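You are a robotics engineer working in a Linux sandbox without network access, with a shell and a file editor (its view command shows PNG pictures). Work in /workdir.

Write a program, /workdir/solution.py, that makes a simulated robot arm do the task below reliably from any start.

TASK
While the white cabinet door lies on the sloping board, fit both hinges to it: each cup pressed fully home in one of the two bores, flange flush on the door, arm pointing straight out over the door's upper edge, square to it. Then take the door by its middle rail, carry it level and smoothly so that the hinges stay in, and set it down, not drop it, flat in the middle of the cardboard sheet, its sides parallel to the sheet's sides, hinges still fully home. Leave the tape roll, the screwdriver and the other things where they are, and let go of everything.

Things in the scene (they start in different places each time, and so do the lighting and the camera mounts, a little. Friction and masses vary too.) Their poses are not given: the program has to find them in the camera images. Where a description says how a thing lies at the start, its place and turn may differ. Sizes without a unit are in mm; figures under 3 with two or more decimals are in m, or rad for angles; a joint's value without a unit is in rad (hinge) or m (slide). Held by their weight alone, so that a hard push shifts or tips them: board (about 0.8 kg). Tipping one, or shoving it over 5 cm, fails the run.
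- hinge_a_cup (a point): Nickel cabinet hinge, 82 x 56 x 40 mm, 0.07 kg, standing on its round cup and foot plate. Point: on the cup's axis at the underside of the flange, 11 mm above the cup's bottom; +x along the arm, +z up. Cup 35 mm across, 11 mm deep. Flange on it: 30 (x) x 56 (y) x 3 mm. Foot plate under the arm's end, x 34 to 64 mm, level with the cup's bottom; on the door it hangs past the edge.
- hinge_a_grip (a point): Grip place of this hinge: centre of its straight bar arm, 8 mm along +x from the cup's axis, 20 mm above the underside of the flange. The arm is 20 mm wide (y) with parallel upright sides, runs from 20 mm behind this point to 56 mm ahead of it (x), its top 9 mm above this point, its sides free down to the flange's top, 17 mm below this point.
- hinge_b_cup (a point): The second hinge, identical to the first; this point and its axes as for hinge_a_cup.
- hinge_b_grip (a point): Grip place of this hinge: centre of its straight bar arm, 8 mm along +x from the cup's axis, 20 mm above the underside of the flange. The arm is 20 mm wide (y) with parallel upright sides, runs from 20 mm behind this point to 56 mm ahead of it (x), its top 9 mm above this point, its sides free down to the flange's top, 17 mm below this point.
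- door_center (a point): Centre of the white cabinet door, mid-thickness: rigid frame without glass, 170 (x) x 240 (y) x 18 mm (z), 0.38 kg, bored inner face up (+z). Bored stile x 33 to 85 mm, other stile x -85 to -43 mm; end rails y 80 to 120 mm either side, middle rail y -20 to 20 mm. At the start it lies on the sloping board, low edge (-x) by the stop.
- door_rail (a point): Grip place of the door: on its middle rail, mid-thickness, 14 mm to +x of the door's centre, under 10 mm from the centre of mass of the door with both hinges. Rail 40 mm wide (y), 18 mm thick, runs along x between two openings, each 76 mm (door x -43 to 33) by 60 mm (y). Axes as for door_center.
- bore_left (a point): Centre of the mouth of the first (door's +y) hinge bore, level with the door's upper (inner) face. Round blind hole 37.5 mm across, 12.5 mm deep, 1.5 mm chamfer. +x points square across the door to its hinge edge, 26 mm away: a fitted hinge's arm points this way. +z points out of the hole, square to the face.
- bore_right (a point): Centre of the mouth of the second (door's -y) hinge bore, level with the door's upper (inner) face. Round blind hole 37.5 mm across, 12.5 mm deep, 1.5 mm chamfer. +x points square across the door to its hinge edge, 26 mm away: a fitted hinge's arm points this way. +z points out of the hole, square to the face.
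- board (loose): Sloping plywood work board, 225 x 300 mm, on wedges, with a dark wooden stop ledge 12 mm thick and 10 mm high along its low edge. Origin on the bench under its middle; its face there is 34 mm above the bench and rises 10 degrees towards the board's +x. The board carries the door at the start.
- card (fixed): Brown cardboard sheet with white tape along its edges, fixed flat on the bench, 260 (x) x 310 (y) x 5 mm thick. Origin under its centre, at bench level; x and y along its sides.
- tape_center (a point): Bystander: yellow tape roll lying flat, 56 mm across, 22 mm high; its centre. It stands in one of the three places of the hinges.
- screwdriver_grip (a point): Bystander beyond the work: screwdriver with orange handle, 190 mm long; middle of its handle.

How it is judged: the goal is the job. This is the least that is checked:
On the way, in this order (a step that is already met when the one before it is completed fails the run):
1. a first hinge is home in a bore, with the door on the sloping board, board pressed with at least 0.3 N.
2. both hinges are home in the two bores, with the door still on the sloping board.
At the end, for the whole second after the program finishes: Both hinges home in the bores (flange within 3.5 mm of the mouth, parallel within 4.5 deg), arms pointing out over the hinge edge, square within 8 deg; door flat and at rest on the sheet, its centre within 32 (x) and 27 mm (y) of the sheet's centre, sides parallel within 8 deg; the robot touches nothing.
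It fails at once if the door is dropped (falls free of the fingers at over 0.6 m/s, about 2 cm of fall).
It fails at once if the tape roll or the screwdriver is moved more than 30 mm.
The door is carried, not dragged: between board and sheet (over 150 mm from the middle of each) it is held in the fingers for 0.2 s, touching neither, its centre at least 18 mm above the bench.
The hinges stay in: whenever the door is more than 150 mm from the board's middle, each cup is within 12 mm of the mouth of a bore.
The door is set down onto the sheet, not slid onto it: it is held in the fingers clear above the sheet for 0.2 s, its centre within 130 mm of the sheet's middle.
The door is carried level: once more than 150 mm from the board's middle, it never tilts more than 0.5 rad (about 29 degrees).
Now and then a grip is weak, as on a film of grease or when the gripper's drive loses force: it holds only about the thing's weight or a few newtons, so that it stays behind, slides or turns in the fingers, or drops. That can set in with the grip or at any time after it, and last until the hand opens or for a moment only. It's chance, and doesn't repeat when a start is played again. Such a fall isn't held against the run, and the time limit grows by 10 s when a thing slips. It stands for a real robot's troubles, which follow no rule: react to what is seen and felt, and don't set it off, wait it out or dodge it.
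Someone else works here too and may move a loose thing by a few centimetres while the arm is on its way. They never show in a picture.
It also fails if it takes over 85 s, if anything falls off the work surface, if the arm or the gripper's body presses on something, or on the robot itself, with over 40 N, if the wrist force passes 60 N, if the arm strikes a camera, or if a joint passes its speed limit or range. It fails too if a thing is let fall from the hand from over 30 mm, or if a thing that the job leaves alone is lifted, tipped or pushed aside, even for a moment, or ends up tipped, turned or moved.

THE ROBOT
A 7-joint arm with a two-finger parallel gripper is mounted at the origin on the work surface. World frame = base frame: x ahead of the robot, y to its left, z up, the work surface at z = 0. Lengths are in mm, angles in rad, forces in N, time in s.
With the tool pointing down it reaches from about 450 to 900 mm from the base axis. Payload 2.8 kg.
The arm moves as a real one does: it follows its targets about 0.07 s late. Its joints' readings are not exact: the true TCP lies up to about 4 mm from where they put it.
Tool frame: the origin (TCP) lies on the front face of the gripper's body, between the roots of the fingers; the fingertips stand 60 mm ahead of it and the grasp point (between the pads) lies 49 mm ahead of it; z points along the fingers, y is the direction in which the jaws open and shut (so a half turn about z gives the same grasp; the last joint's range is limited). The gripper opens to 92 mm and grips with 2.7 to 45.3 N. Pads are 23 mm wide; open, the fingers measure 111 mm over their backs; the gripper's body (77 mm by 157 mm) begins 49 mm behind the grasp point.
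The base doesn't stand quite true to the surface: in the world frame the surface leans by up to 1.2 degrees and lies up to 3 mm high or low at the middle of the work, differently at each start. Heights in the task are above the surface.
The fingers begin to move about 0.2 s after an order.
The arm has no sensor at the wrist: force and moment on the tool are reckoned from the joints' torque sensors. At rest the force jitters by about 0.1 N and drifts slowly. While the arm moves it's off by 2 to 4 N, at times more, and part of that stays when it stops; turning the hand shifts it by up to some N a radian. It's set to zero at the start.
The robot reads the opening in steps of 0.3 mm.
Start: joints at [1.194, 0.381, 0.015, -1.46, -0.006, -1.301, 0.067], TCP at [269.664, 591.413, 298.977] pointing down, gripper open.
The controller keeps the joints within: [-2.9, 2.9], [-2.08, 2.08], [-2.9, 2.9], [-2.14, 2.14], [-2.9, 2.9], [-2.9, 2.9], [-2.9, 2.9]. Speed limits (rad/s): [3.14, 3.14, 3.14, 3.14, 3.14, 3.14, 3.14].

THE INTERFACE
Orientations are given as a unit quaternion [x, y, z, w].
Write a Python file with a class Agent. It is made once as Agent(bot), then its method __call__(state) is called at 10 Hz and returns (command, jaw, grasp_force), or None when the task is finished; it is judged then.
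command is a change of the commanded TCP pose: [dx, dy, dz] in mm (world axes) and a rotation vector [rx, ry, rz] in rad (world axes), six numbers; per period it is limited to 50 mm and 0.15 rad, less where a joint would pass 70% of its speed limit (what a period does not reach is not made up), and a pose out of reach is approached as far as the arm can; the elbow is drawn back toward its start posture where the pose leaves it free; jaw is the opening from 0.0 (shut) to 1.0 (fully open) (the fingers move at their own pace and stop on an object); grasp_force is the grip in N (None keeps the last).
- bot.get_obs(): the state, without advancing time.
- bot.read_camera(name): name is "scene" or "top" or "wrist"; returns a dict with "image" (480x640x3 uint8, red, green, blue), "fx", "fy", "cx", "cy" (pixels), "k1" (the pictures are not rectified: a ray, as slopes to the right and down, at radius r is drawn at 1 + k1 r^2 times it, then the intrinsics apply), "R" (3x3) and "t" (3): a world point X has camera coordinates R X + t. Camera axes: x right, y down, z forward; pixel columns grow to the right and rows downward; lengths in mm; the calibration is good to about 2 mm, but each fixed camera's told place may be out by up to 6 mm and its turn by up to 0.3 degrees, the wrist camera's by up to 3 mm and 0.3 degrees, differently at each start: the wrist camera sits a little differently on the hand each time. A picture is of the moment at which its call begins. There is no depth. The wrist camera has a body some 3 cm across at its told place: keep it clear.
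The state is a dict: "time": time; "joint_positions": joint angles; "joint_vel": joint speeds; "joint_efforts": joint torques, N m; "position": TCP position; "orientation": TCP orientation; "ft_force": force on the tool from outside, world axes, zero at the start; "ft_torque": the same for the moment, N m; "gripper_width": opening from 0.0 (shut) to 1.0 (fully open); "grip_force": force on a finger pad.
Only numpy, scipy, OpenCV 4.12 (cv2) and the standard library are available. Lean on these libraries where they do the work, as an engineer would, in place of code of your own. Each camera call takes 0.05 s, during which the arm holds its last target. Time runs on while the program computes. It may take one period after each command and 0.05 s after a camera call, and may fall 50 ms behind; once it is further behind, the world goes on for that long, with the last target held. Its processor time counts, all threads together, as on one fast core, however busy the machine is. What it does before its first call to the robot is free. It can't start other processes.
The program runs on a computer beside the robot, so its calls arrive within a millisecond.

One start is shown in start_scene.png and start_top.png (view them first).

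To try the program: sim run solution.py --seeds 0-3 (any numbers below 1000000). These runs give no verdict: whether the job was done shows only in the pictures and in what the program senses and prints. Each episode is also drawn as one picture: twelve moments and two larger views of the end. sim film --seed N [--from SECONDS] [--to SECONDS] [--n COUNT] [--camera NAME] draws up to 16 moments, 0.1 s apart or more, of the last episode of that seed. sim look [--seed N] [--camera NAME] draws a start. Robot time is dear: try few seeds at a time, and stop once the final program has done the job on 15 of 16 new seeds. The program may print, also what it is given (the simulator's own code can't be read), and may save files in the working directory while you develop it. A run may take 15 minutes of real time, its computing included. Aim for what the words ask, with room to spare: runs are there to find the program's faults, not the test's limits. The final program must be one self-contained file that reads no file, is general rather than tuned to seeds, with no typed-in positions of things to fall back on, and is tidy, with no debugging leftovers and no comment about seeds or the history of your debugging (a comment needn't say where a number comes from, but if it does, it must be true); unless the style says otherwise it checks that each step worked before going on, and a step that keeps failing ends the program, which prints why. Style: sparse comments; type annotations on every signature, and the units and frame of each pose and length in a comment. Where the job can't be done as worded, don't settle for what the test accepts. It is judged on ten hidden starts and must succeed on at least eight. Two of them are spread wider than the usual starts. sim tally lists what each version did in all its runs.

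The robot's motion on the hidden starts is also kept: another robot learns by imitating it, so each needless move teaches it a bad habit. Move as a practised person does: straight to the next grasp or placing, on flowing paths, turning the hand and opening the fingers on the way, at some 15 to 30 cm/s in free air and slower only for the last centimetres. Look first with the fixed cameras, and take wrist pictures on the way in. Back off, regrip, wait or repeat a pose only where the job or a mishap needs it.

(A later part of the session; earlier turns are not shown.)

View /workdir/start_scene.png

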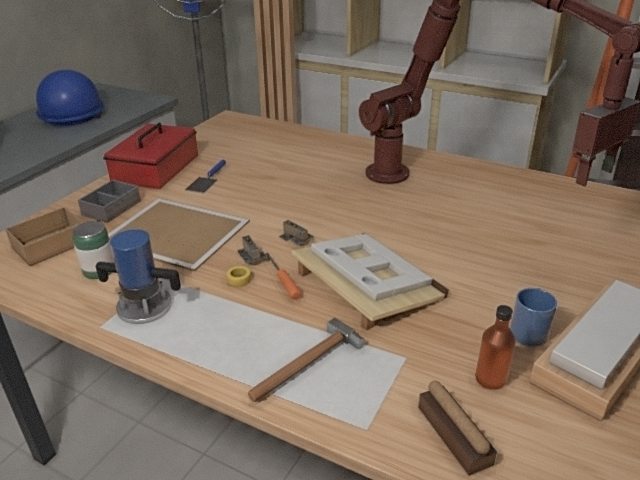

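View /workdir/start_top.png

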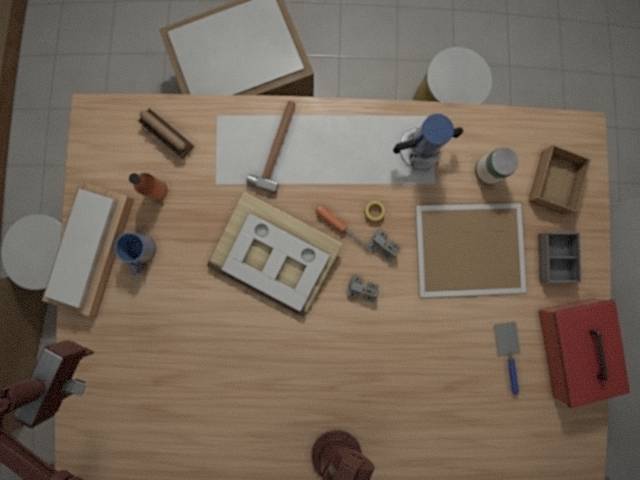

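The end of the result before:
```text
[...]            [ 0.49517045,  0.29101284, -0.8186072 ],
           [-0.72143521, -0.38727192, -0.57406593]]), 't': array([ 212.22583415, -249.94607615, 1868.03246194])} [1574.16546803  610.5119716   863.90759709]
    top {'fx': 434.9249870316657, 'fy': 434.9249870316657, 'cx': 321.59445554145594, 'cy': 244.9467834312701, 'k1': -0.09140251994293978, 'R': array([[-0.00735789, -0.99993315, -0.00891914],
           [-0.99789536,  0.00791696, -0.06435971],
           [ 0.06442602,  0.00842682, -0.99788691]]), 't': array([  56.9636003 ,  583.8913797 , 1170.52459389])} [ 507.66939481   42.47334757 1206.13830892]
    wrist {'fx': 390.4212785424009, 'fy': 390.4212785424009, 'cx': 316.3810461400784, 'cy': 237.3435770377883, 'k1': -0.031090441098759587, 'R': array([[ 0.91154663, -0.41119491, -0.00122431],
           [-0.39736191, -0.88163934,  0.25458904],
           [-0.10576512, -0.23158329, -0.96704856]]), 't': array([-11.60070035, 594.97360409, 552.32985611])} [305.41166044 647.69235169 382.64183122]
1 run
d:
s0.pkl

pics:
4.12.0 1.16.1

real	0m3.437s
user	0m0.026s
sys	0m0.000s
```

```bash
cd /workdir; sim run probe.py --seeds 1-15 | tail -3; ls d pics; cat > mont.py <<'E'
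import pickle,cv2,numpy as np
for cam in('top','scene'):
  for g in range(2):
    ims=[pickle.load(open(f'd/s{k}.pkl','rb'))[cam]['image'][...,::-1] for k in range(g*8,g*8+8)]
    if cam=='top': ims=[i[60:400] for i in ims]
    else: ims=[i[100:440] for i in ims]
    cv2.imwrite(f'm_{cam}{g}.png',np.vstack([np.hstack(ims[i:i+2]) for i in range(0,8,2)]))
E
python3 mont.py
```

View /workdir/m_top0.png

View /workdir/m_top1.png

View /workdir/m_scene0.png

```text
seed 15: ran (1.45 s)
  peaks (forces smoothed over 0.04 s; joint_speed as a share of its limit): {'wrist_N': 0.01, 'joint_speed': 0.0}
15 run
d:
s0.pkl
s1.pkl
s10.pkl
s11.pkl
s12.pkl
s13.pkl
s14.pkl
s15.pkl
s2.pkl
s3.pkl
s4.pkl
s5.pkl
s6.pkl
s7.pkl
s8.pkl
s9.pkl

pics:
```

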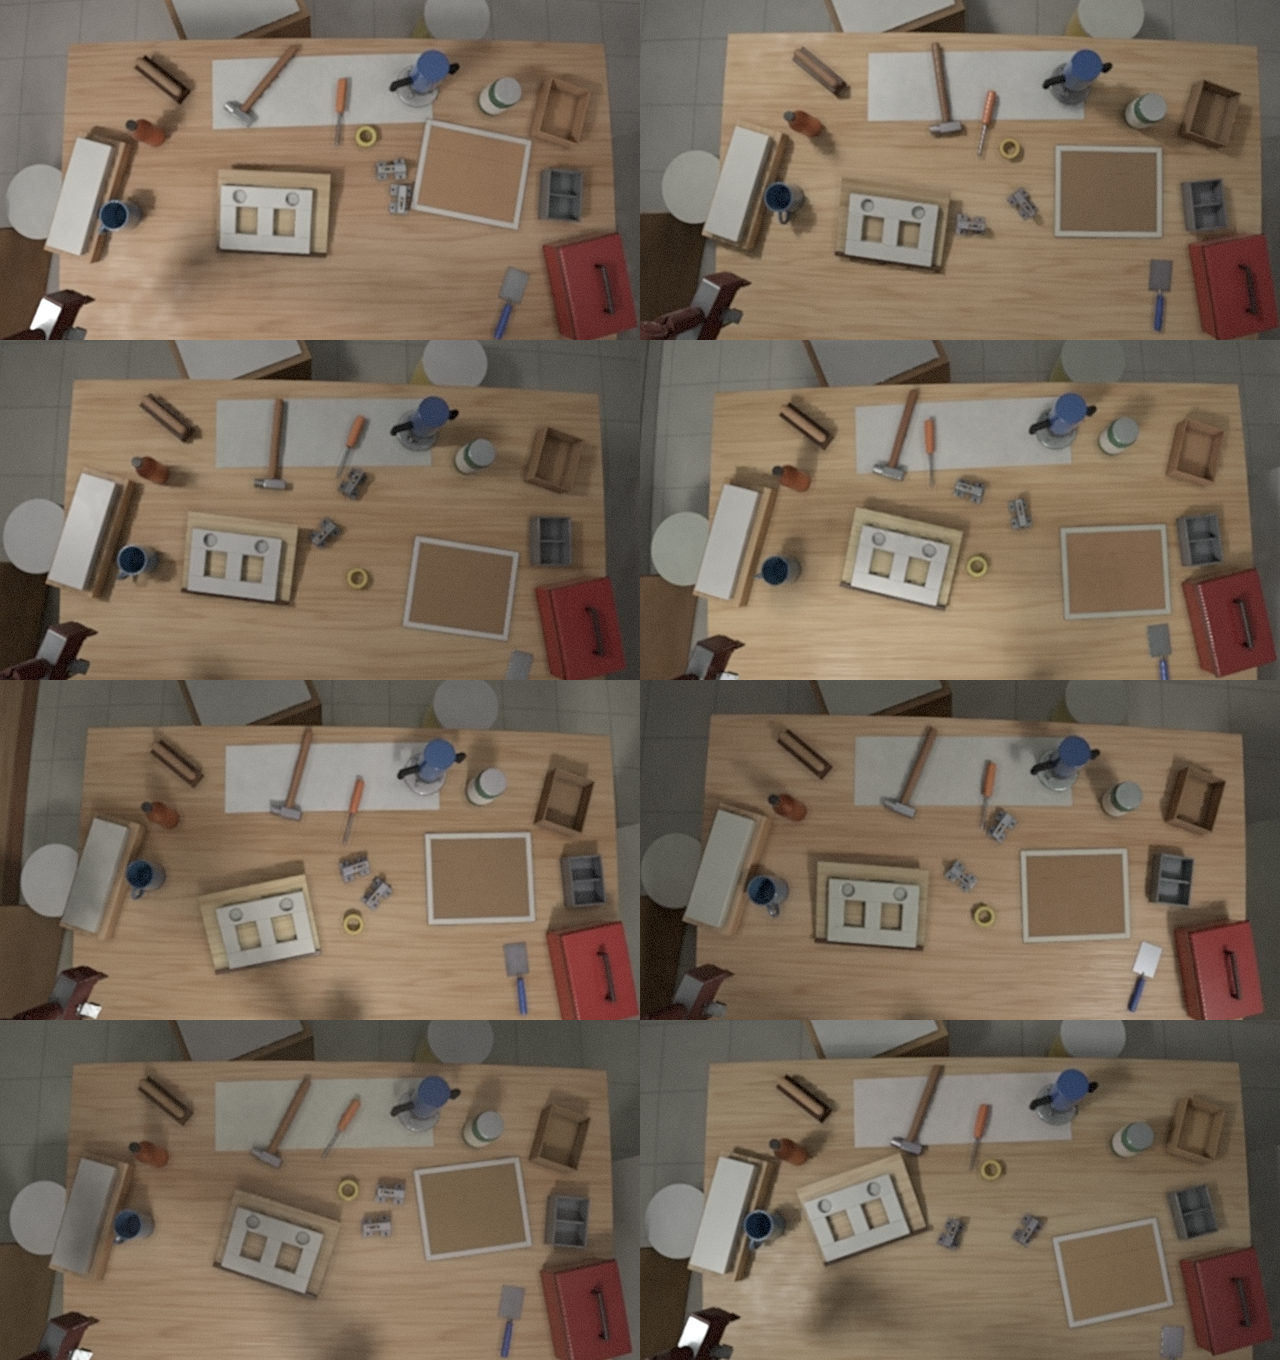

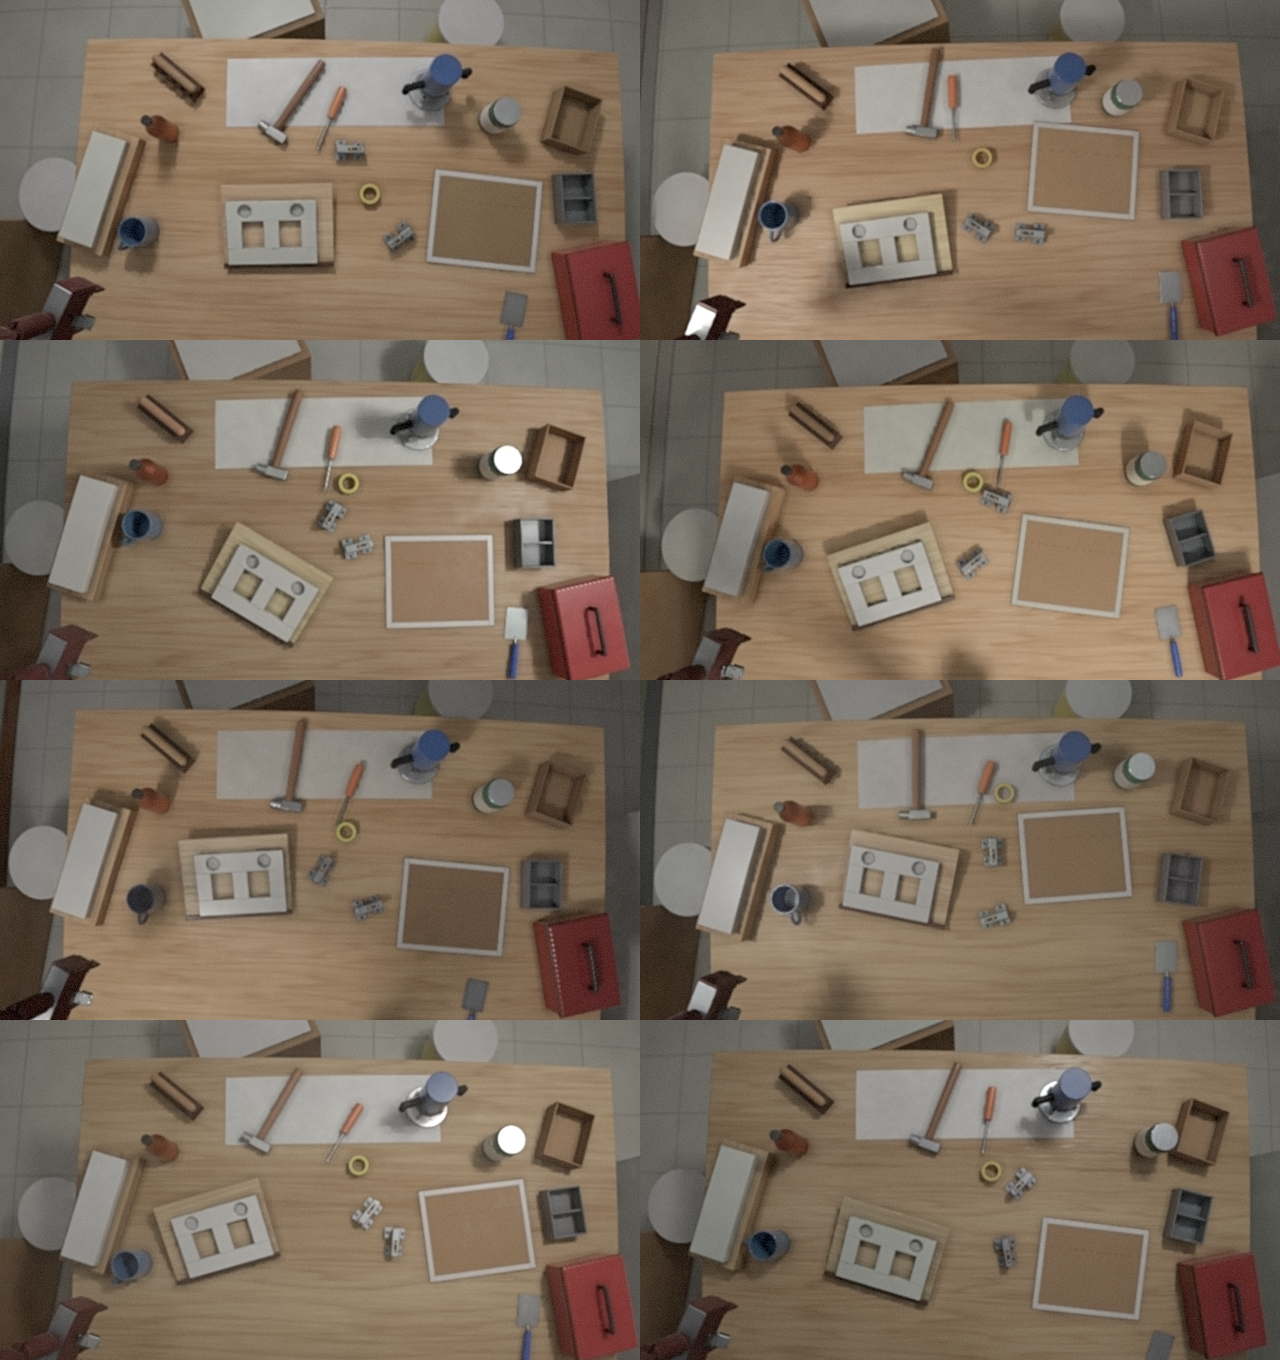

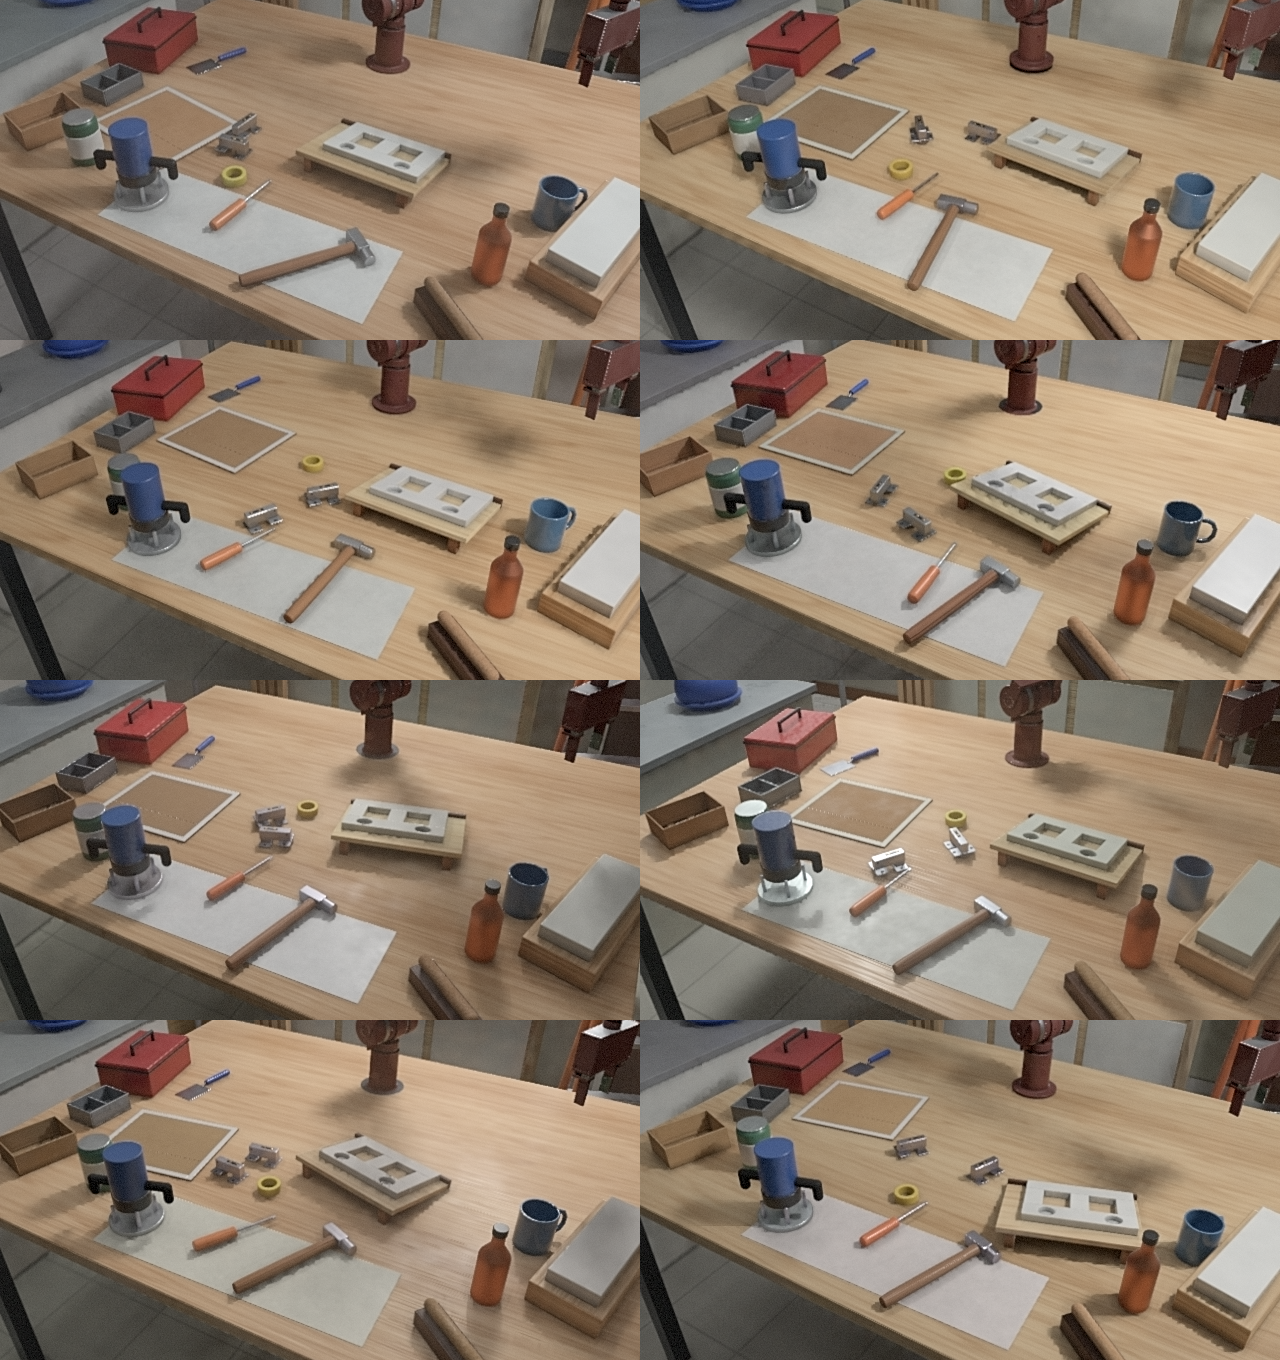

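```bash
cd /workdir; cat > a.py <<'E'
import pickle,numpy as np,cv2
from scipy.spatial.transform import Rotation as Rot
np.set_printoptions(precision=3,suppress=True,linewidth=150)
for k in range(16):
    d=pickle.load(open(f'd/s{k}.pkl','rb')); st=d['st'];c=d['wrist']
    R=Rot.from_quat(st['orientation']).as_matrix()
    print(R.T@(-c['R'].T@c['t']-st['position']), Rot.from_matrix(R.T@c['R'].T).as_rotvec(), round(c['fx'],1),round(c['k1'],3), round(d['top']['fx']),-d['top']['R'].T@d['top']['t'])
d=pickle.load(open(f'd/s1.pkl','rb'));c=d['top']
for u,v,z in[(252,287,50),(331,285,25),(381,264,25),(468,251,5)]:
    p=cv2.undistortPoints(np.array([[[u,v]]],float),np.array([[c['fx'],0,c['cx']],[0,c['fy'],c['cy']],[0,0,1]]),np.array([c['k1'],0,0,0]))[0,0]
    o=-c['R'].T@c['t'];r=c['R'].T@[*p,1];print(o+r*(z-o[2])/r[2])
cv2.imwrite('v.png',d['wrist']['image'][...,::-1])
E
python3 a.py
```

View /workdir/v.png

```text
[ 65.866  11.871 -83.811] [-0.202 -0.202  1.56 ] 390.4 -0.031 435 [ 507.669   42.473 1206.138]
[ 65.856  11.874 -83.818] [-0.202 -0.202  1.56 ] 390.4 -0.031 435 [ 489.81    59.555 1227.099]
[ 65.852  11.917 -83.828] [-0.202 -0.202  1.56 ] 390.4 -0.031 435 [ 496.85    66.367 1229.266]
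[ 65.856  11.85  -83.837] [-0.202 -0.202  1.56 ] 390.4 -0.031 435 [ 510.046   67.817 1225.751]
[ 65.848  11.857 -83.817] [-0.202 -0.202  1.56 ] 390.4 -0.031 435 [ 505.264   57.712 1231.958]
[ 65.859  11.938 -83.798] [-0.202 -0.202  1.56 ] 390.4 -0.031 435 [ 530.196   76.968 1220.594]
[ 65.867  11.816 -83.799] [-0.202 -0.202  1.56 ] 390.4 -0.031 435 [ 544.254   48.075 1221.024]
[ 65.893  11.904 -83.84 ] [-0.202 -0.202  1.56 ] 390.4 -0.031 435 [ 500.15    57.43  1214.951]
[ 65.883  11.853 -83.86 ] [-0.202 -0.202  1.56 ] 390.4 -0.031 435 [ 475.216   37.412 1208.955]
[ 65.852  11.909 -83.762] [-0.202 -0.202  1.56 ] 390.4 -0.031 435 [ 516.645   74.56  1229.434]
[ 65.869  11.88  -83.835] [-0.202 -0.202  1.56 ] 390.4 -0.031 435 [ 493.327   84.762 1218.042]
[ 65.87   11.881 -83.844] [-0.202 -0.202  1.56 ] 390.4 -0.031 435 [ 487.125   66.422 1231.901]
[ 65.854  11.881 -83.844] [-0.202 -0.202  1.56 ] 390.4 -0.031 435 [ 543.363   47.381 1236.903]
[ 65.862  11.915 -83.812] [-0.202 -0.202  1.56 ] 390.4 -0.031 435 [ 538.353   56.886 1231.939]
[ 65.85   11.835 -83.813] [-0.202 -0.202  1.56 ] 390.4 -0.031 435 [ 492.77    51.602 1227.149]
[ 65.87   11.813 -83.833] [-0.202 -0.202  1.56 ] 390.4 -0.031 435 [ 509.624   75.181 1221.504]
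[441.86  264.112  50.   ]
[451.891  50.054  25.   ]
[512.868 -86.701  25.   ]
[ 555.314 -335.65     5.   ]
```

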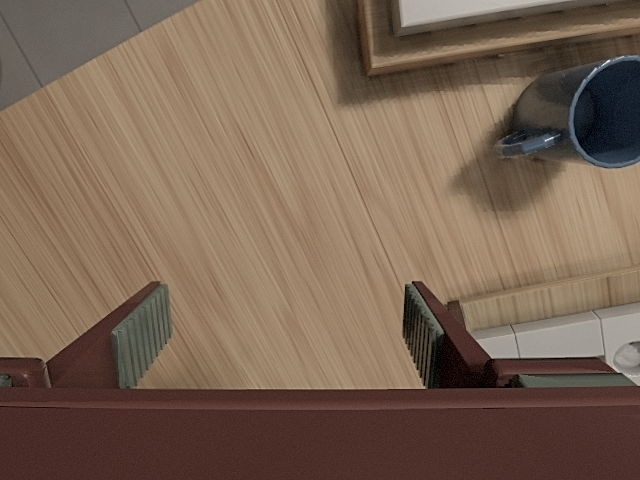

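```bash
cd /workdir; cat > probe2.py <<'E'
import numpy as np, pickle
from scipy.spatial.transform import Rotation as Rot
def down(yaw,tilt=0): return Rot.from_euler('z',yaw)*Rot.from_euler('y',-tilt)*Rot.from_euler('x',np.pi)
class Agent:
    def __init__(s,bot): s.bot=bot; s.g=None; s.log=[]; s.pics=[]
    def __call__(s,st):
        s.st=st; s.log.append(st)
        if s.g is None: s.p=st['position'].copy(); s.R=Rot.from_quat(st['orientation']); s.g=s.run()
        r=next(s.g,None)
        if r is None: pickle.dump((s.log,s.pics),open('d/p2.pkl','wb'))
        else: st['cmd']=(s.p.copy(),s.R.as_quat(),r[1])
        return r
    def pic(s,n='wrist'):
        o=s.bot.get_obs(); c=s.bot.read_camera(n); c['st']=o; c['name']=n; s.pics.append(c)
    def mv(s,p,R,T,jaw=1.,every=0):
        p0,R0=s.p,s.R; rv=(R*R0.inv()).as_rotvec(); n=int(T*10)
        for i in range(1,n+1):
            u=i/n;u=u*u*(3-2*u); q=p0+(np.array(p)-p0)*u; Q=Rot.from_rotvec(rv*u)*R0
            if every and i%every==0: s.pic()
            c=np.r_[q-s.p,(Q*s.R.inv()).as_rotvec()]; s.p,s.R=q,Q
            yield c,jaw,20.
        for i in range(4): yield np.zeros(6),jaw,20.
        s.pic()
    def run(s):
        yield from s.mv([450,264,260],down(-.1,.17),2,every=5)
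        yield from s.mv([480,264,170],down(-.1,.17),1.2)
        yield from s.mv([490,200,170],down(-.1,.17),1.,jaw=.5)
        yield from s.mv([450,50,200],down(-.8),1.5,jaw=.5,every=1)
        yield from s.mv([450,50,140],down(-1.7),1.5,jaw=.5)
        yield from s.mv([450,50,140],down(1.2),3,jaw=.2)
        yield from s.mv([513,-87,150],down(.5),1.5,jaw=0)
        yield from s.mv([513,-87,130],down(-2.4),3,jaw=1)
        yield from s.mv([555,-335,200],down(0),2.5,jaw=1)
        yield from s.mv([700,-100,250],down(0,-.3),1.5,jaw=1)
        yield from s.mv([380,0,140],down(0),2,jaw=1)
E
sim run probe2.py --seeds 1; ls pics; cat > a.py <<'E'
import pickle,numpy as np,cv2
np.set_printoptions(precision=2,suppress=True,linewidth=190)
log,pics=pickle.load(open('d/p2.pkl','rb'))
for st in log[:-1:1]:
  if st['time']<9.5 or st['time']>23: print(round(st['time'],3),st['position'],st['cmd'][0]-st['position'],st['joint_positions'],st['ft_force'],round(st['gripper_width'],2))
print(len(pics))
idx=[2,4,5,6,14,22,23,24,25,26,27,29]
cv2.imwrite('v.png',np.vstack([np.hstack([pics[i]['image'][:400,:,::-1] for i in idx[j:j+3]]) for j in range(0,12,3)]))
E
python3 a.py
```

View /workdir/v.png

```text
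seed 1: ran (27.9 s)
  peaks (forces smoothed over 0.04 s; joint_speed as a share of its limit): {'wrist_N': 2.07, 'joint_speed': 0.7}
seed 1 drawn, picture: /workdir/pics/film_17_1.png
1 run
film_17_1.png
0.0 [266.75 592.94 298.72] [ 1.33 -2.38 -0.28] [ 1.2   0.38  0.02 -1.46 -0.   -1.3   0.07] [0. 0. 0.] 1.0
0.1 [266.92 592.86 299.45] [ 4.95 -9.12 -1.81] [ 1.2   0.38  0.02 -1.46 -0.   -1.3   0.07] [-0.26  0.36 -0.17] 1.0
0.2 [269.72 589.7  299.86] [  8.16 -16.74  -3.49] [ 1.2   0.37  0.01 -1.47 -0.   -1.29  0.08] [ 0.03  0.58 -0.86] 1.0
0.3 [275.32 580.3  298.42] [ 10.49 -21.57  -3.73] [ 1.19  0.36 -0.   -1.49 -0.   -1.28  0.1 ] [-0.39  1.96  0.31] 1.0
0.4 [283.02 567.21 296.61] [ 12.36 -25.67  -3.94] [ 1.19  0.35 -0.02 -1.51 -0.   -1.27  0.12] [-0.58  1.54  0.88] 1.0
0.55 [294.65 550.04 294.52] [ 11.68 -28.15  -4.16] [ 1.18  0.33 -0.04 -1.54 -0.   -1.25  0.16] [-0.53  1.26 -0.14] 1.0
0.65 [301.48 533.69 292.34] [ 16.9  -33.43  -4.53] [ 1.18  0.31 -0.06 -1.57 -0.   -1.23  0.2 ] [-1.15  1.97  0.09] 1.0
0.75 [312.79 512.29 290.07] [ 18.46 -35.14  -4.98] [ 1.17  0.29 -0.09 -1.61 -0.   -1.21  0.24] [-1.64  1.41 -1.08] 1.0
0.85 [325.26 489.99 287.53] [ 19.41 -36.93  -5.28] [ 1.16  0.27 -0.11 -1.64 -0.01 -1.19  0.29] [-2.08  0.14  0.53] 1.0
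0.95 [338.41 466.51 284.86] [ 19.96 -38.04  -5.5 ] [ 1.15  0.25 -0.14 -1.68 -0.01 -1.17  0.35] [-2.74  1.1   0.11] 1.0
1.1 [354.74 439.81 282.02] [ 17.33 -35.93  -5.55] [ 1.13  0.23 -0.17 -1.71 -0.02 -1.14  0.4 ] [-3.16  1.05 -0.7 ] 1.0
1.2 [364.96 418.75 278.98] [ 20.54 -38.97  -5.35] [ 1.12  0.21 -0.19 -1.74 -0.02 -1.12  0.46] [-3.33  0.32  0.28] 1.0
1.3 [379.16 393.71 276.3 ] [ 19.2  -37.03  -5.39] [ 1.11  0.2  -0.22 -1.77 -0.03 -1.1   0.51] [-4.05  0.64  0.97] 1.0
1.4 [392.44 369.89 273.46] [ 17.98 -34.84  -5.1 ] [ 1.09  0.19 -0.25 -1.79 -0.04 -1.08  0.56] [-3.97 -0.7  -0.42] 1.0
1.5 [405.04 347.32 270.84] [ 16.33 -31.92  -4.79] [ 1.07  0.18 -0.27 -1.81 -0.05 -1.07  0.61] [-4.55  0.58 -0.75] 1.0
1.65 [418.65 324.04 268.32] [ 12.29 -25.83  -4.29] [ 1.04  0.17 -0.29 -1.83 -0.05 -1.05  0.65] [-5.47  1.19 -0.2 ] 1.0
1.75 [426.44 309.25 265.9 ] [ 12.43 -25.27  -3.55] [ 1.03  0.17 -0.3  -1.84 -0.06 -1.04  0.68] [-5.63  0.12 -0.82] 1.0
1.85 [436.27 291.79 264.03] [  8.6  -18.58  -2.94] [ 1.01  0.17 -0.32 -1.85 -0.06 -1.02  0.72] [-5.34  1.03 -0.49] 1.0
1.95 [444.3  277.57 262.47] [  4.37 -11.19  -2.19] [ 0.99  0.16 -0.33 -1.85 -0.07 -1.01  0.75] [-5.7   0.97 -0.38] 1.0
2.05 [449.34 268.6  261.21] [ 0.66 -4.6  -1.21] [ 0.97  0.16 -0.33 -1.86 -0.07 -1.01  0.76] [-5.52  0.69 -1.  ] 1.0
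2.2 [452.09 263.69 260.53] [-2.09  0.31 -0.53] [ 0.97  0.16 -0.33 -1.86 -0.07 -1.    0.77] [-6.39  0.52 -1.47] 1.0
2.3 [452.34 263.19 260.38] [-2.34  0.81 -0.38] [ 0.96  0.16 -0.33 -1.86 -0.08 -1.    0.78] [-6.12  1.85 -0.84] 1.0
2.4 [452.5  263.04 260.38] [-2.5   0.96 -0.38] [ 0.96  0.16 -0.32 -1.86 -0.08 -1.    0.78] [-6.35  1.84 -0.9 ] 1.0
2.5 [452.6  262.94 260.3 ] [-2.6   1.06 -0.3 ] [ 0.95  0.16 -0.32 -1.86 -0.08 -1.    0.78] [-6.64  1.88 -1.12] 1.0
2.6 [452.76 262.78 260.3 ] [-2.17  1.22 -2.07] [ 0.94  0.16 -0.31 -1.86 -0.08 -1.    0.78] [-6.58  1.95 -1.42] 1.0
2.75 [453.09 262.55 259.83] [-0.87  1.45 -6.49] [ 0.94  0.16 -0.31 -1.87 -0.08 -1.    0.78] [-6.47  1.84 -1.53] 1.0
2.85 [454.26 262.42 257.94] [  0.42   1.58 -12.  ] [ 0.93  0.16 -0.3  -1.87 -0.08 -0.99  0.78] [-6.4   1.07  0.32] 1.0
2.95 [456.39 262.19 252.13] [  1.39   1.81 -15.47] [ 0.92  0.17 -0.3  -1.87 -0.08 -0.98  0.78] [-7.03  0.73  0.75] 1.0
3.05 [459.   262.27 243.53] [  2.29   1.73 -17.39] [ 0.91  0.18 -0.29 -1.88 -0.08 -0.96  0.77] [-5.38  0.88  0.36] 1.0
3.15 [462.17 262.33 233.32] [  2.83   1.67 -18.32] [ 0.9   0.2  -0.29 -1.88 -0.07 -0.94  0.77] [-5.64  1.41 -0.15] 1.0
3.25 [465.73 262.37 222.23] [  2.99   1.63 -18.37] [ 0.89  0.22 -0.28 -1.89 -0.07 -0.92  0.76] [-4.84  0.74 -0.81] 1.0
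3.35 [469.41 262.36 210.89] [  2.81   1.64 -17.56] [ 0.88  0.23 -0.28 -1.89 -0.06 -0.9   0.76] [-6.32  0.73 -0.22] 1.0
3.45 [473.01 262.37 199.9 ] [  2.31   1.63 -15.84] [ 0.87  0.25 -0.27 -1.9  -0.06 -0.88  0.75] [-5.9   1.02  0.41] 1.0
3.55 [476.35 262.36 189.86] [  1.43   1.64 -13.19] [ 0.86  0.27 -0.27 -1.9  -0.06 -0.85  0.75] [-4.85  1.72 -0.37] 1.0
3.65 [479.16 262.36 181.32] [ 0.25  1.64 -9.55] [ 0.85  0.28 -0.26 -1.9  -0.05 -0.84  0.74] [-6.87  0.61  0.1 ] 1.0
3.75 [481.27 262.35 174.88] [-1.27  1.65 -4.88] [ 0.85  0.29 -0.26 -1.91 -0.05 -0.82  0.74] [-5.72  1.49 -1.09] 1.0
3.85 [482.46 262.35 171.22] [-2.46  1.65 -1.22] [ 0.84  0.3  -0.26 -1.91 -0.05 -0.82  0.74] [-6.21  1.29 -0.49] 1.0
3.95 [482.85 262.49 170.21] [-2.85  1.51 -0.21] [ 0.84  0.3  -0.25 -1.91 -0.05 -0.81  0.74] [-6.01  0.99  0.88] 1.0
4.05 [482.79 262.72 169.97] [-2.79  1.28  0.03] [ 0.84  0.3  -0.25 -1.91 -0.05 -0.81  0.74] [-6.77  1.29  0.22] 1.0
4.15 [482.84 262.65 169.72] [-2.84  1.35  0.28] [ 0.84  0.3  -0.25 -1.91 -0.05 -0.81  0.74] [-6.28  1.4  -0.14] 1.0
4.25 [482.8  262.59 169.42] [-2.52 -0.38  0.58] [ 0.83  0.3  -0.25 -1.91 -0.05 -0.81  0.74] [-6.48  1.09 -0.36] 1.0
4.4 [482.85 261.92 169.23] [-1.81 -4.58  0.77] [ 0.83  0.3  -0.24 -1.91 -0.06 -0.81  0.74] [-6.76  1.2  -0.69] 1.0
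4.5 [483.32 258.98 169.45] [-1.16 -8.81  0.55] [ 0.83  0.3  -0.24 -1.91 -0.06 -0.81  0.73] [-5.4   0.33 -0.18] 1.0
4.6 [484.22 253.5  169.78] [ -0.7  -12.03   0.22] [ 0.82  0.29 -0.24 -1.92 -0.06 -0.81  0.72] [-6.45  1.09  0.21] 0.83
4.7 [485.28 246.37 169.94] [ -0.28 -14.37   0.06] [ 0.81  0.29 -0.24 -1.92 -0.06 -0.81  0.71] [-6.45  1.59 -0.81] 0.57
4.8 [486.8  237.09 170.12] [ -0.32 -14.56  -0.12] [ 0.79  0.28 -0.25 -1.93 -0.05 -0.8   0.69] [-4.93  2.07 -0.23] 0.51
4.9 [488.43 227.15 170.24] [ -0.59 -13.33  -0.24] [ 0.78  0.28 -0.25 -1.94 -0.05 -0.8   0.67] [-6.56  1.88 -0.25] 0.5
5.0 [489.94 217.64 170.28] [ -0.98 -10.99  -0.28] [ 0.76  0.27 -0.25 -1.94 -0.05 -0.8   0.65] [-6.87  0.76 -0.38] 0.5
5.1 [491.27 209.38 170.31] [-1.55 -7.58 -0.31] [ 0.75  0.27 -0.26 -1.95 -0.04 -0.8   0.64] [-5.01  2.09  0.12] 0.5
5.2 [492.33 202.84 170.29] [-2.33 -2.84 -0.29] [ 0.74  0.27 -0.26 -1.95 -0.04 -0.79  0.62] [-5.43  1.85 -0.15] 0.5
5.3 [493.23 198.39 170.3 ] [-3.23  1.61 -0.3 ] [ 0.73  0.27 -0.26 -1.95 -0.04 -0.79  0.62] [-6.43  1.26 -0.12] 0.5
5.4 [493.61 196.63 170.3 ] [-3.61  3.37 -0.3 ] [ 0.73  0.26 -0.26 -1.95 -0.04 -0.79  0.62] [-5.97  0.92  0.42] 0.5
5.5 [493.22 197.5  170.33] [-3.22  2.5  -0.33] [ 0.73  0.26 -0.26 -1.95 -0.04 -0.79  0.62] [-6.18  0.35 -0.22] 0.5
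5.6 [492.71 198.69 170.32] [-2.71  1.31 -0.32] [ 0.73  0.26 -0.26 -1.95 -0.04 -0.79  0.62] [-6.25  0.61 -0.11] 0.5
5.7 [492.66 198.91 170.3 ] [-3.17 -0.82  0.08] [ 0.73  0.26 -0.26 -1.95 -0.04 -0.79  0.62] [-6.32  0.44 -0.03] 0.5
5.9 [492.69 198.25 170.39] [-4.64 -5.54  1.07] [ 0.73  0.26 -0.26 -1.96 -0.04 -0.79  0.62] [-6.64  1.29 -0.22] 0.5
6.05 [491.65 195.65 170.98] [ -5.81 -11.25   2.14] [ 0.73  0.26 -0.26 -1.96 -0.04 -0.8   0.63] [-5.17  1.43 -0.23] 0.5
6.2 [489.83 188.87 172.27] [ -6.85 -15.18   2.99] [ 0.72  0.25 -0.26 -1.96 -0.03 -0.81  0.64] [-7.31  2.91 -0.43] 0.5
6.35 [487.62 178.33 174.19] [ -8.   -17.22   3.59] [ 0.72  0.25 -0.28 -1.96 -0.03 -0.82  0.66] [-6.68  0.79 -1.15] 0.5
6.5 [484.4  167.26 176.56] [ -8.48 -20.06   4.  ] [ 0.71  0.24 -0.29 -1.97 -0.02 -0.84  0.69] [-6.01  1.96 -0.17] 0.5
6.65 [481.27 152.87 179.2 ] [ -9.27 -20.38   4.3 ] [ 0.7   0.23 -0.3  -1.97 -0.   -0.85  0.72] [-6.    3.03 -0.2 ] 0.5
6.8 [476.94 140.48 182.01] [ -8.94 -22.97   4.49] [ 0.69  0.22 -0.32 -1.98  0.01 -0.87  0.75] [-5.44  3.89 -0.73] 0.5
6.95 [473.36 124.07 185.01] [ -9.28 -21.27   4.43] [ 0.67  0.21 -0.34 -1.98  0.02 -0.9   0.78] [-6.82  2.96  0.44] 0.5
7.1 [469.1  110.64 187.98] [ -8.73 -21.75   4.24] [ 0.66  0.2  -0.35 -1.98  0.03 -0.92  0.81] [-7.7   3.39 -0.04] 0.5
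7.25 [465.54  94.91 190.9 ] [ -8.52 -18.6    3.84] [ 0.65  0.19 -0.37 -1.98  0.05 -0.94  0.84] [-7.88  3.19 -0.97] 0.5
7.4 [461.78  82.54 193.53] [ -7.62 -16.94   3.35] [ 0.64  0.19 -0.39 -1.98  0.06 -0.96  0.87] [-6.26  3.77 -0.68] 0.5
7.55 [458.78  69.32 195.84] [ -6.84 -12.04   2.7 ] [ 0.62  0.18 -0.4  -1.98  0.07 -0.97  0.89] [-6.67  2.99 -0.64] 0.5
7.7 [455.91  59.91 197.58] [-5.4  -8.    2.04] [ 0.61  0.18 -0.41 -1.98  0.07 -0.99  0.91] [-6.35  3.69  0.1 ] 0.5
7.85 [453.75  52.8  198.8 ] [-3.75 -2.8   1.2 ] [ 0.6   0.18 -0.42 -1.98  0.08 -1.    0.92] [-6.86  4.08 -0.06] 0.5
8.0 [452.51  49.11 199.43] [-2.51  0.89  0.57] [ 0.6   0.18 -0.43 -1.98  0.08 -1.    0.93] [-5.7   3.11  0.66] 0.5
8.1 [452.12  48.39 199.57] [-2.12  1.61  0.43] [ 0.6   0.17 -0.43 -1.98  0.08 -1.    0.93] [-6.73  3.54  0.86] 0.5
8.2 [452.08  48.49 199.58] [-2.08  1.51  0.42] [ 0.6   0.17 -0.43 -1.98  0.08 -1.    0.93] [-6.51  3.89  0.79] 0.5
8.3 [452.13  48.98 199.68] [-2.13  1.02  0.32] [ 0.6   0.17 -0.43 -1.98  0.08 -1.    0.93] [-7.08  3.01  0.83] 0.5
8.4 [452.39  49.51 199.94] [-2.39  0.49 -0.7 ] [ 0.6   0.17 -0.43 -1.98  0.08 -1.    0.93] [-7.23  3.42  0.49] 0.5
8.55 [452.55  48.96 200.06] [-2.55  1.04 -2.98] [ 0.6   0.17 -0.43 -1.98  0.08 -1.    0.94] [-7.65  3.5   0.54] 0.5
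8.65 [453.17  49.04 199.84] [-3.17  0.96 -6.08] [ 0.6   0.18 -0.43 -1.98  0.09 -1.    0.95] [-7.43  3.23  0.09] 0.5
8.75 [454.22  48.47 198.2 ] [-4.22  1.53 -8.72] [ 0.6   0.18 -0.43 -1.98  0.09 -1.    0.99] [-7.52  4.35  0.31] 0.5
8.85 [454.92  48.37 195.07] [ -4.92   1.63 -10.62] [ 0.6   0.19 -0.44 -1.98  0.09 -0.99  1.04] [-7.35  4.43  1.25] 0.5
8.95 [455.03  48.23 190.56] [ -5.03   1.77 -11.68] [ 0.61  0.19 -0.45 -1.99  0.1  -0.98  1.1 ] [-7.78  4.61 -0.14] 0.5
9.05 [455.    48.2  185.29] [ -5.     1.8  -12.29] [ 0.61  0.2  -0.45 -1.99  0.11 -0.97  1.17] [-6.43  4.96  1.42] 0.5
9.15 [455.08  48.21 179.6 ] [ -5.08   1.79 -12.6 ] [ 0.62  0.22 -0.46 -1.99  0.12 -0.95  1.25] [-6.46  4.06  1.36] 0.5
9.25 [455.09  48.23 173.62] [ -5.09   1.77 -12.5 ] [ 0.63  0.23 -0.47 -2.    0.13 -0.94  1.33] [-7.63  5.52  0.44] 0.5
9.35 [455.1   48.26 167.62] [ -5.1    1.74 -12.07] [ 0.64  0.24 -0.48 -2.    0.14 -0.93  1.41] [-7.33  5.93  0.83] 0.5
9.45 [455.13  48.31 161.84] [ -5.13   1.69 -11.32] [ 0.64  0.25 -0.5  -2.    0.15 -0.92  1.48] [-6.41  5.67  0.84] 0.5
23.1 [ 644.39 -198.88  229.48] [18.02 37.96  7.56] [-0.29  0.54  0.09 -1.39 -0.09 -1.39 -0.18] [-4.22 -1.07  0.17] 1.0
23.2 [ 658.38 -175.84  234.15] [16.18 34.62  7.08] [-0.26  0.56  0.11 -1.34 -0.09 -1.44 -0.14] [-2.98  0.32  0.37] 1.0
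23.3 [ 671.62 -153.52  238.57] [13.3  29.08  6.23] [-0.23  0.59  0.12 -1.29 -0.1  -1.49 -0.1 ] [-4.52 -0.23  0.91] 1.0
23.4 [ 683.37 -133.02  242.31] [ 9.59 21.6   5.26] [-0.2   0.61  0.13 -1.25 -0.1  -1.53 -0.07] [-4.09  0.01 -0.47] 1.0
23.5 [ 692.69 -117.65  245.51] [ 5.47 14.66  3.86] [-0.18  0.63  0.13 -1.21 -0.1  -1.57 -0.05] [-4.19  1.03  0.34] 1.0
23.6 [ 699.43 -106.14  247.8 ] [0.57 6.14 2.2 ] [-0.16  0.65  0.14 -1.18 -0.1  -1.6  -0.03] [-4.06  0.17  0.08] 1.0
23.7 [ 702.84 -100.36  249.25] [-2.84  0.36  0.75] [-0.16  0.66  0.14 -1.16 -0.1  -1.62 -0.02] [-2.69  0.49  0.15] 1.0
23.8 [703.69 -99.36 249.93] [-3.69 -0.64  0.07] [-0.15  0.66  0.14 -1.15 -0.1  -1.63 -0.02] [-3.72 -0.29 -0.03] 1.0
23.9 [ 703.51 -100.14  250.19] [-3.51  0.14 -0.19] [-0.15  0.66  0.14 -1.15 -0.1  -1.63 -0.02] [-3.61  0.05 -0.39] 1.0
24.0 [ 703.18 -101.32  250.36] [-3.18  1.32 -0.36] [-0.16  0.66  0.14 -1.15 -0.1  -1.63 -0.02] [-3.71  1.1  -0.05] 1.0
24.1 [ 702.92 -102.46  250.35] [-5.24  3.19 -1.15] [-0.16  0.66  0.13 -1.15 -0.1  -1.63 -0.03] [-4.68 -0.34 -0.3 ] 1.0
24.25 [ 702.57 -104.01  249.88] [-11.53   6.81  -2.96] [-0.16  0.66  0.13 -1.15 -0.09 -1.63 -0.03] [-4.02  0.93  1.74] 1.0
24.35 [ 698.69 -102.43  246.83] [-18.13   8.5   -3.51] [-0.15  0.66  0.13 -1.17 -0.09 -1.61 -0.03] [-3.6  -0.4   0.61] 1.0
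24.45 [690.65 -98.85 244.11] [-23.93   9.25  -5.55] [-0.15  0.64  0.12 -1.21 -0.08 -1.59 -0.03] [-2.83 -0.46  0.73] 1.0
24.55 [679.03 -94.83 240.38] [-29.03  10.45  -7.57] [-0.14  0.61  0.11 -1.26 -0.08 -1.55 -0.03] [-2.41 -0.16  0.04] 1.0
24.65 [664.24 -90.07 235.53] [-33.36  11.67  -9.29] [-0.13  0.57  0.1  -1.32 -0.07 -1.51 -0.03] [-3.24  0.66  0.67] 1.0
24.75 [646.72 -84.39 229.72] [-36.88  12.56 -10.71] [-0.12  0.54  0.09 -1.4  -0.06 -1.46 -0.02] [-2.26  1.27  0.31] 1.0
24.85 [626.95 -78.11 223.14] [-39.59  13.31 -11.86] [-0.11  0.49  0.08 -1.47 -0.05 -1.41 -0.02] [-2.94 -0.73  1.47] 1.0
24.95 [605.44 -71.3  215.97] [-41.52  13.83 -12.75] [-0.1   0.45  0.07 -1.55 -0.04 -1.35 -0.02] [-2.9   0.68 -0.41] 1.0
25.05 [582.66 -64.09 208.32] [-42.66  14.09 -13.32] [-0.08  0.41  0.06 -1.63 -0.03 -1.29 -0.01] [-4.72  0.27  0.47] 1.0
25.15 [559.08 -56.62 200.39] [-43.    14.1  -13.61] [-0.06  0.36  0.05 -1.72 -0.02 -1.23 -0.01] [-3.83  0.05  0.71] 1.0
25.25 [535.17 -49.06 192.32] [-42.53  13.86 -13.6 ] [-0.04  0.32  0.04 -1.8  -0.02 -1.17  0.  ] [-3.76  1.16  0.67] 1.0
25.35 [511.44 -41.41 184.28] [-41.28  13.23 -13.29] [-0.02  0.27  0.03 -1.87 -0.01 -1.12  0.01] [-3.57  0.64 -0.44] 1.0
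25.45 [488.39 -33.65 176.48] [-39.27  12.05 -12.72] [-0.    0.23  0.02 -1.95 -0.01 -1.06  0.02] [-3.51  0.01 -0.07] 1.0
25.55 [466.48 -25.62 169.03] [-36.48  10.   -11.84] [ 0.02  0.19  0.01 -2.01 -0.   -1.02  0.03] [-3.67  0.08 -0.63] 1.0
25.65 [446.16 -19.53 162.14] [-32.88   9.13 -10.7 ] [ 0.05  0.16  0.   -2.07 -0.   -0.97  0.05] [-4.23  0.56  0.11] 1.0
25.75 [427.7  -15.09 155.75] [-28.26   9.01  -9.07] [ 0.14  0.14 -0.09 -2.12  0.01 -0.93  0.05] [-3.5   0.41 -0.42] 1.0
25.85 [411.67 -10.57 150.83] [-22.71   7.77  -7.75] [ 0.33  0.14 -0.27 -2.13  0.05 -0.91  0.03] [-4.61 -0.09 -0.96] 1.0
25.95 [401.37  -5.25 146.55] [-19.05   4.52  -5.75] [ 0.55  0.17 -0.49 -2.13  0.11 -0.89  0.  ] [-2.82  0.58  0.13] 1.0
26.05 [392.44  -2.3  143.38] [-12.44   2.3   -3.38] [ 0.74  0.21 -0.68 -2.13  0.17 -0.87 -0.04] [-3.99 -0.36 -0.69] 1.0
26.15 [387.72  -0.54 142.02] [-7.72  0.54 -2.02] [ 0.86  0.24 -0.79 -2.13  0.23 -0.86 -0.07] [-5.89  0.81 -0.05] 1.0
26.25 [386.44   0.05 141.66] [-6.44 -0.05 -1.66] [ 0.89  0.25 -0.83 -2.13  0.25 -0.86 -0.09] [-3.96  1.25 -0.53] 1.0
26.35 [386.74  -0.53 141.62] [-6.74  0.53 -1.62] [ 0.9   0.25 -0.83 -2.13  0.25 -0.86 -0.09] [-3.65  0.7  -0.2 ] 1.0
26.45 [386.59  -0.79 141.27] [-6.59  0.79 -1.27] [ 0.9   0.25 -0.83 -2.13  0.25 -0.86 -0.09] [-4.49  0.2  -0.21] 1.0
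30
```

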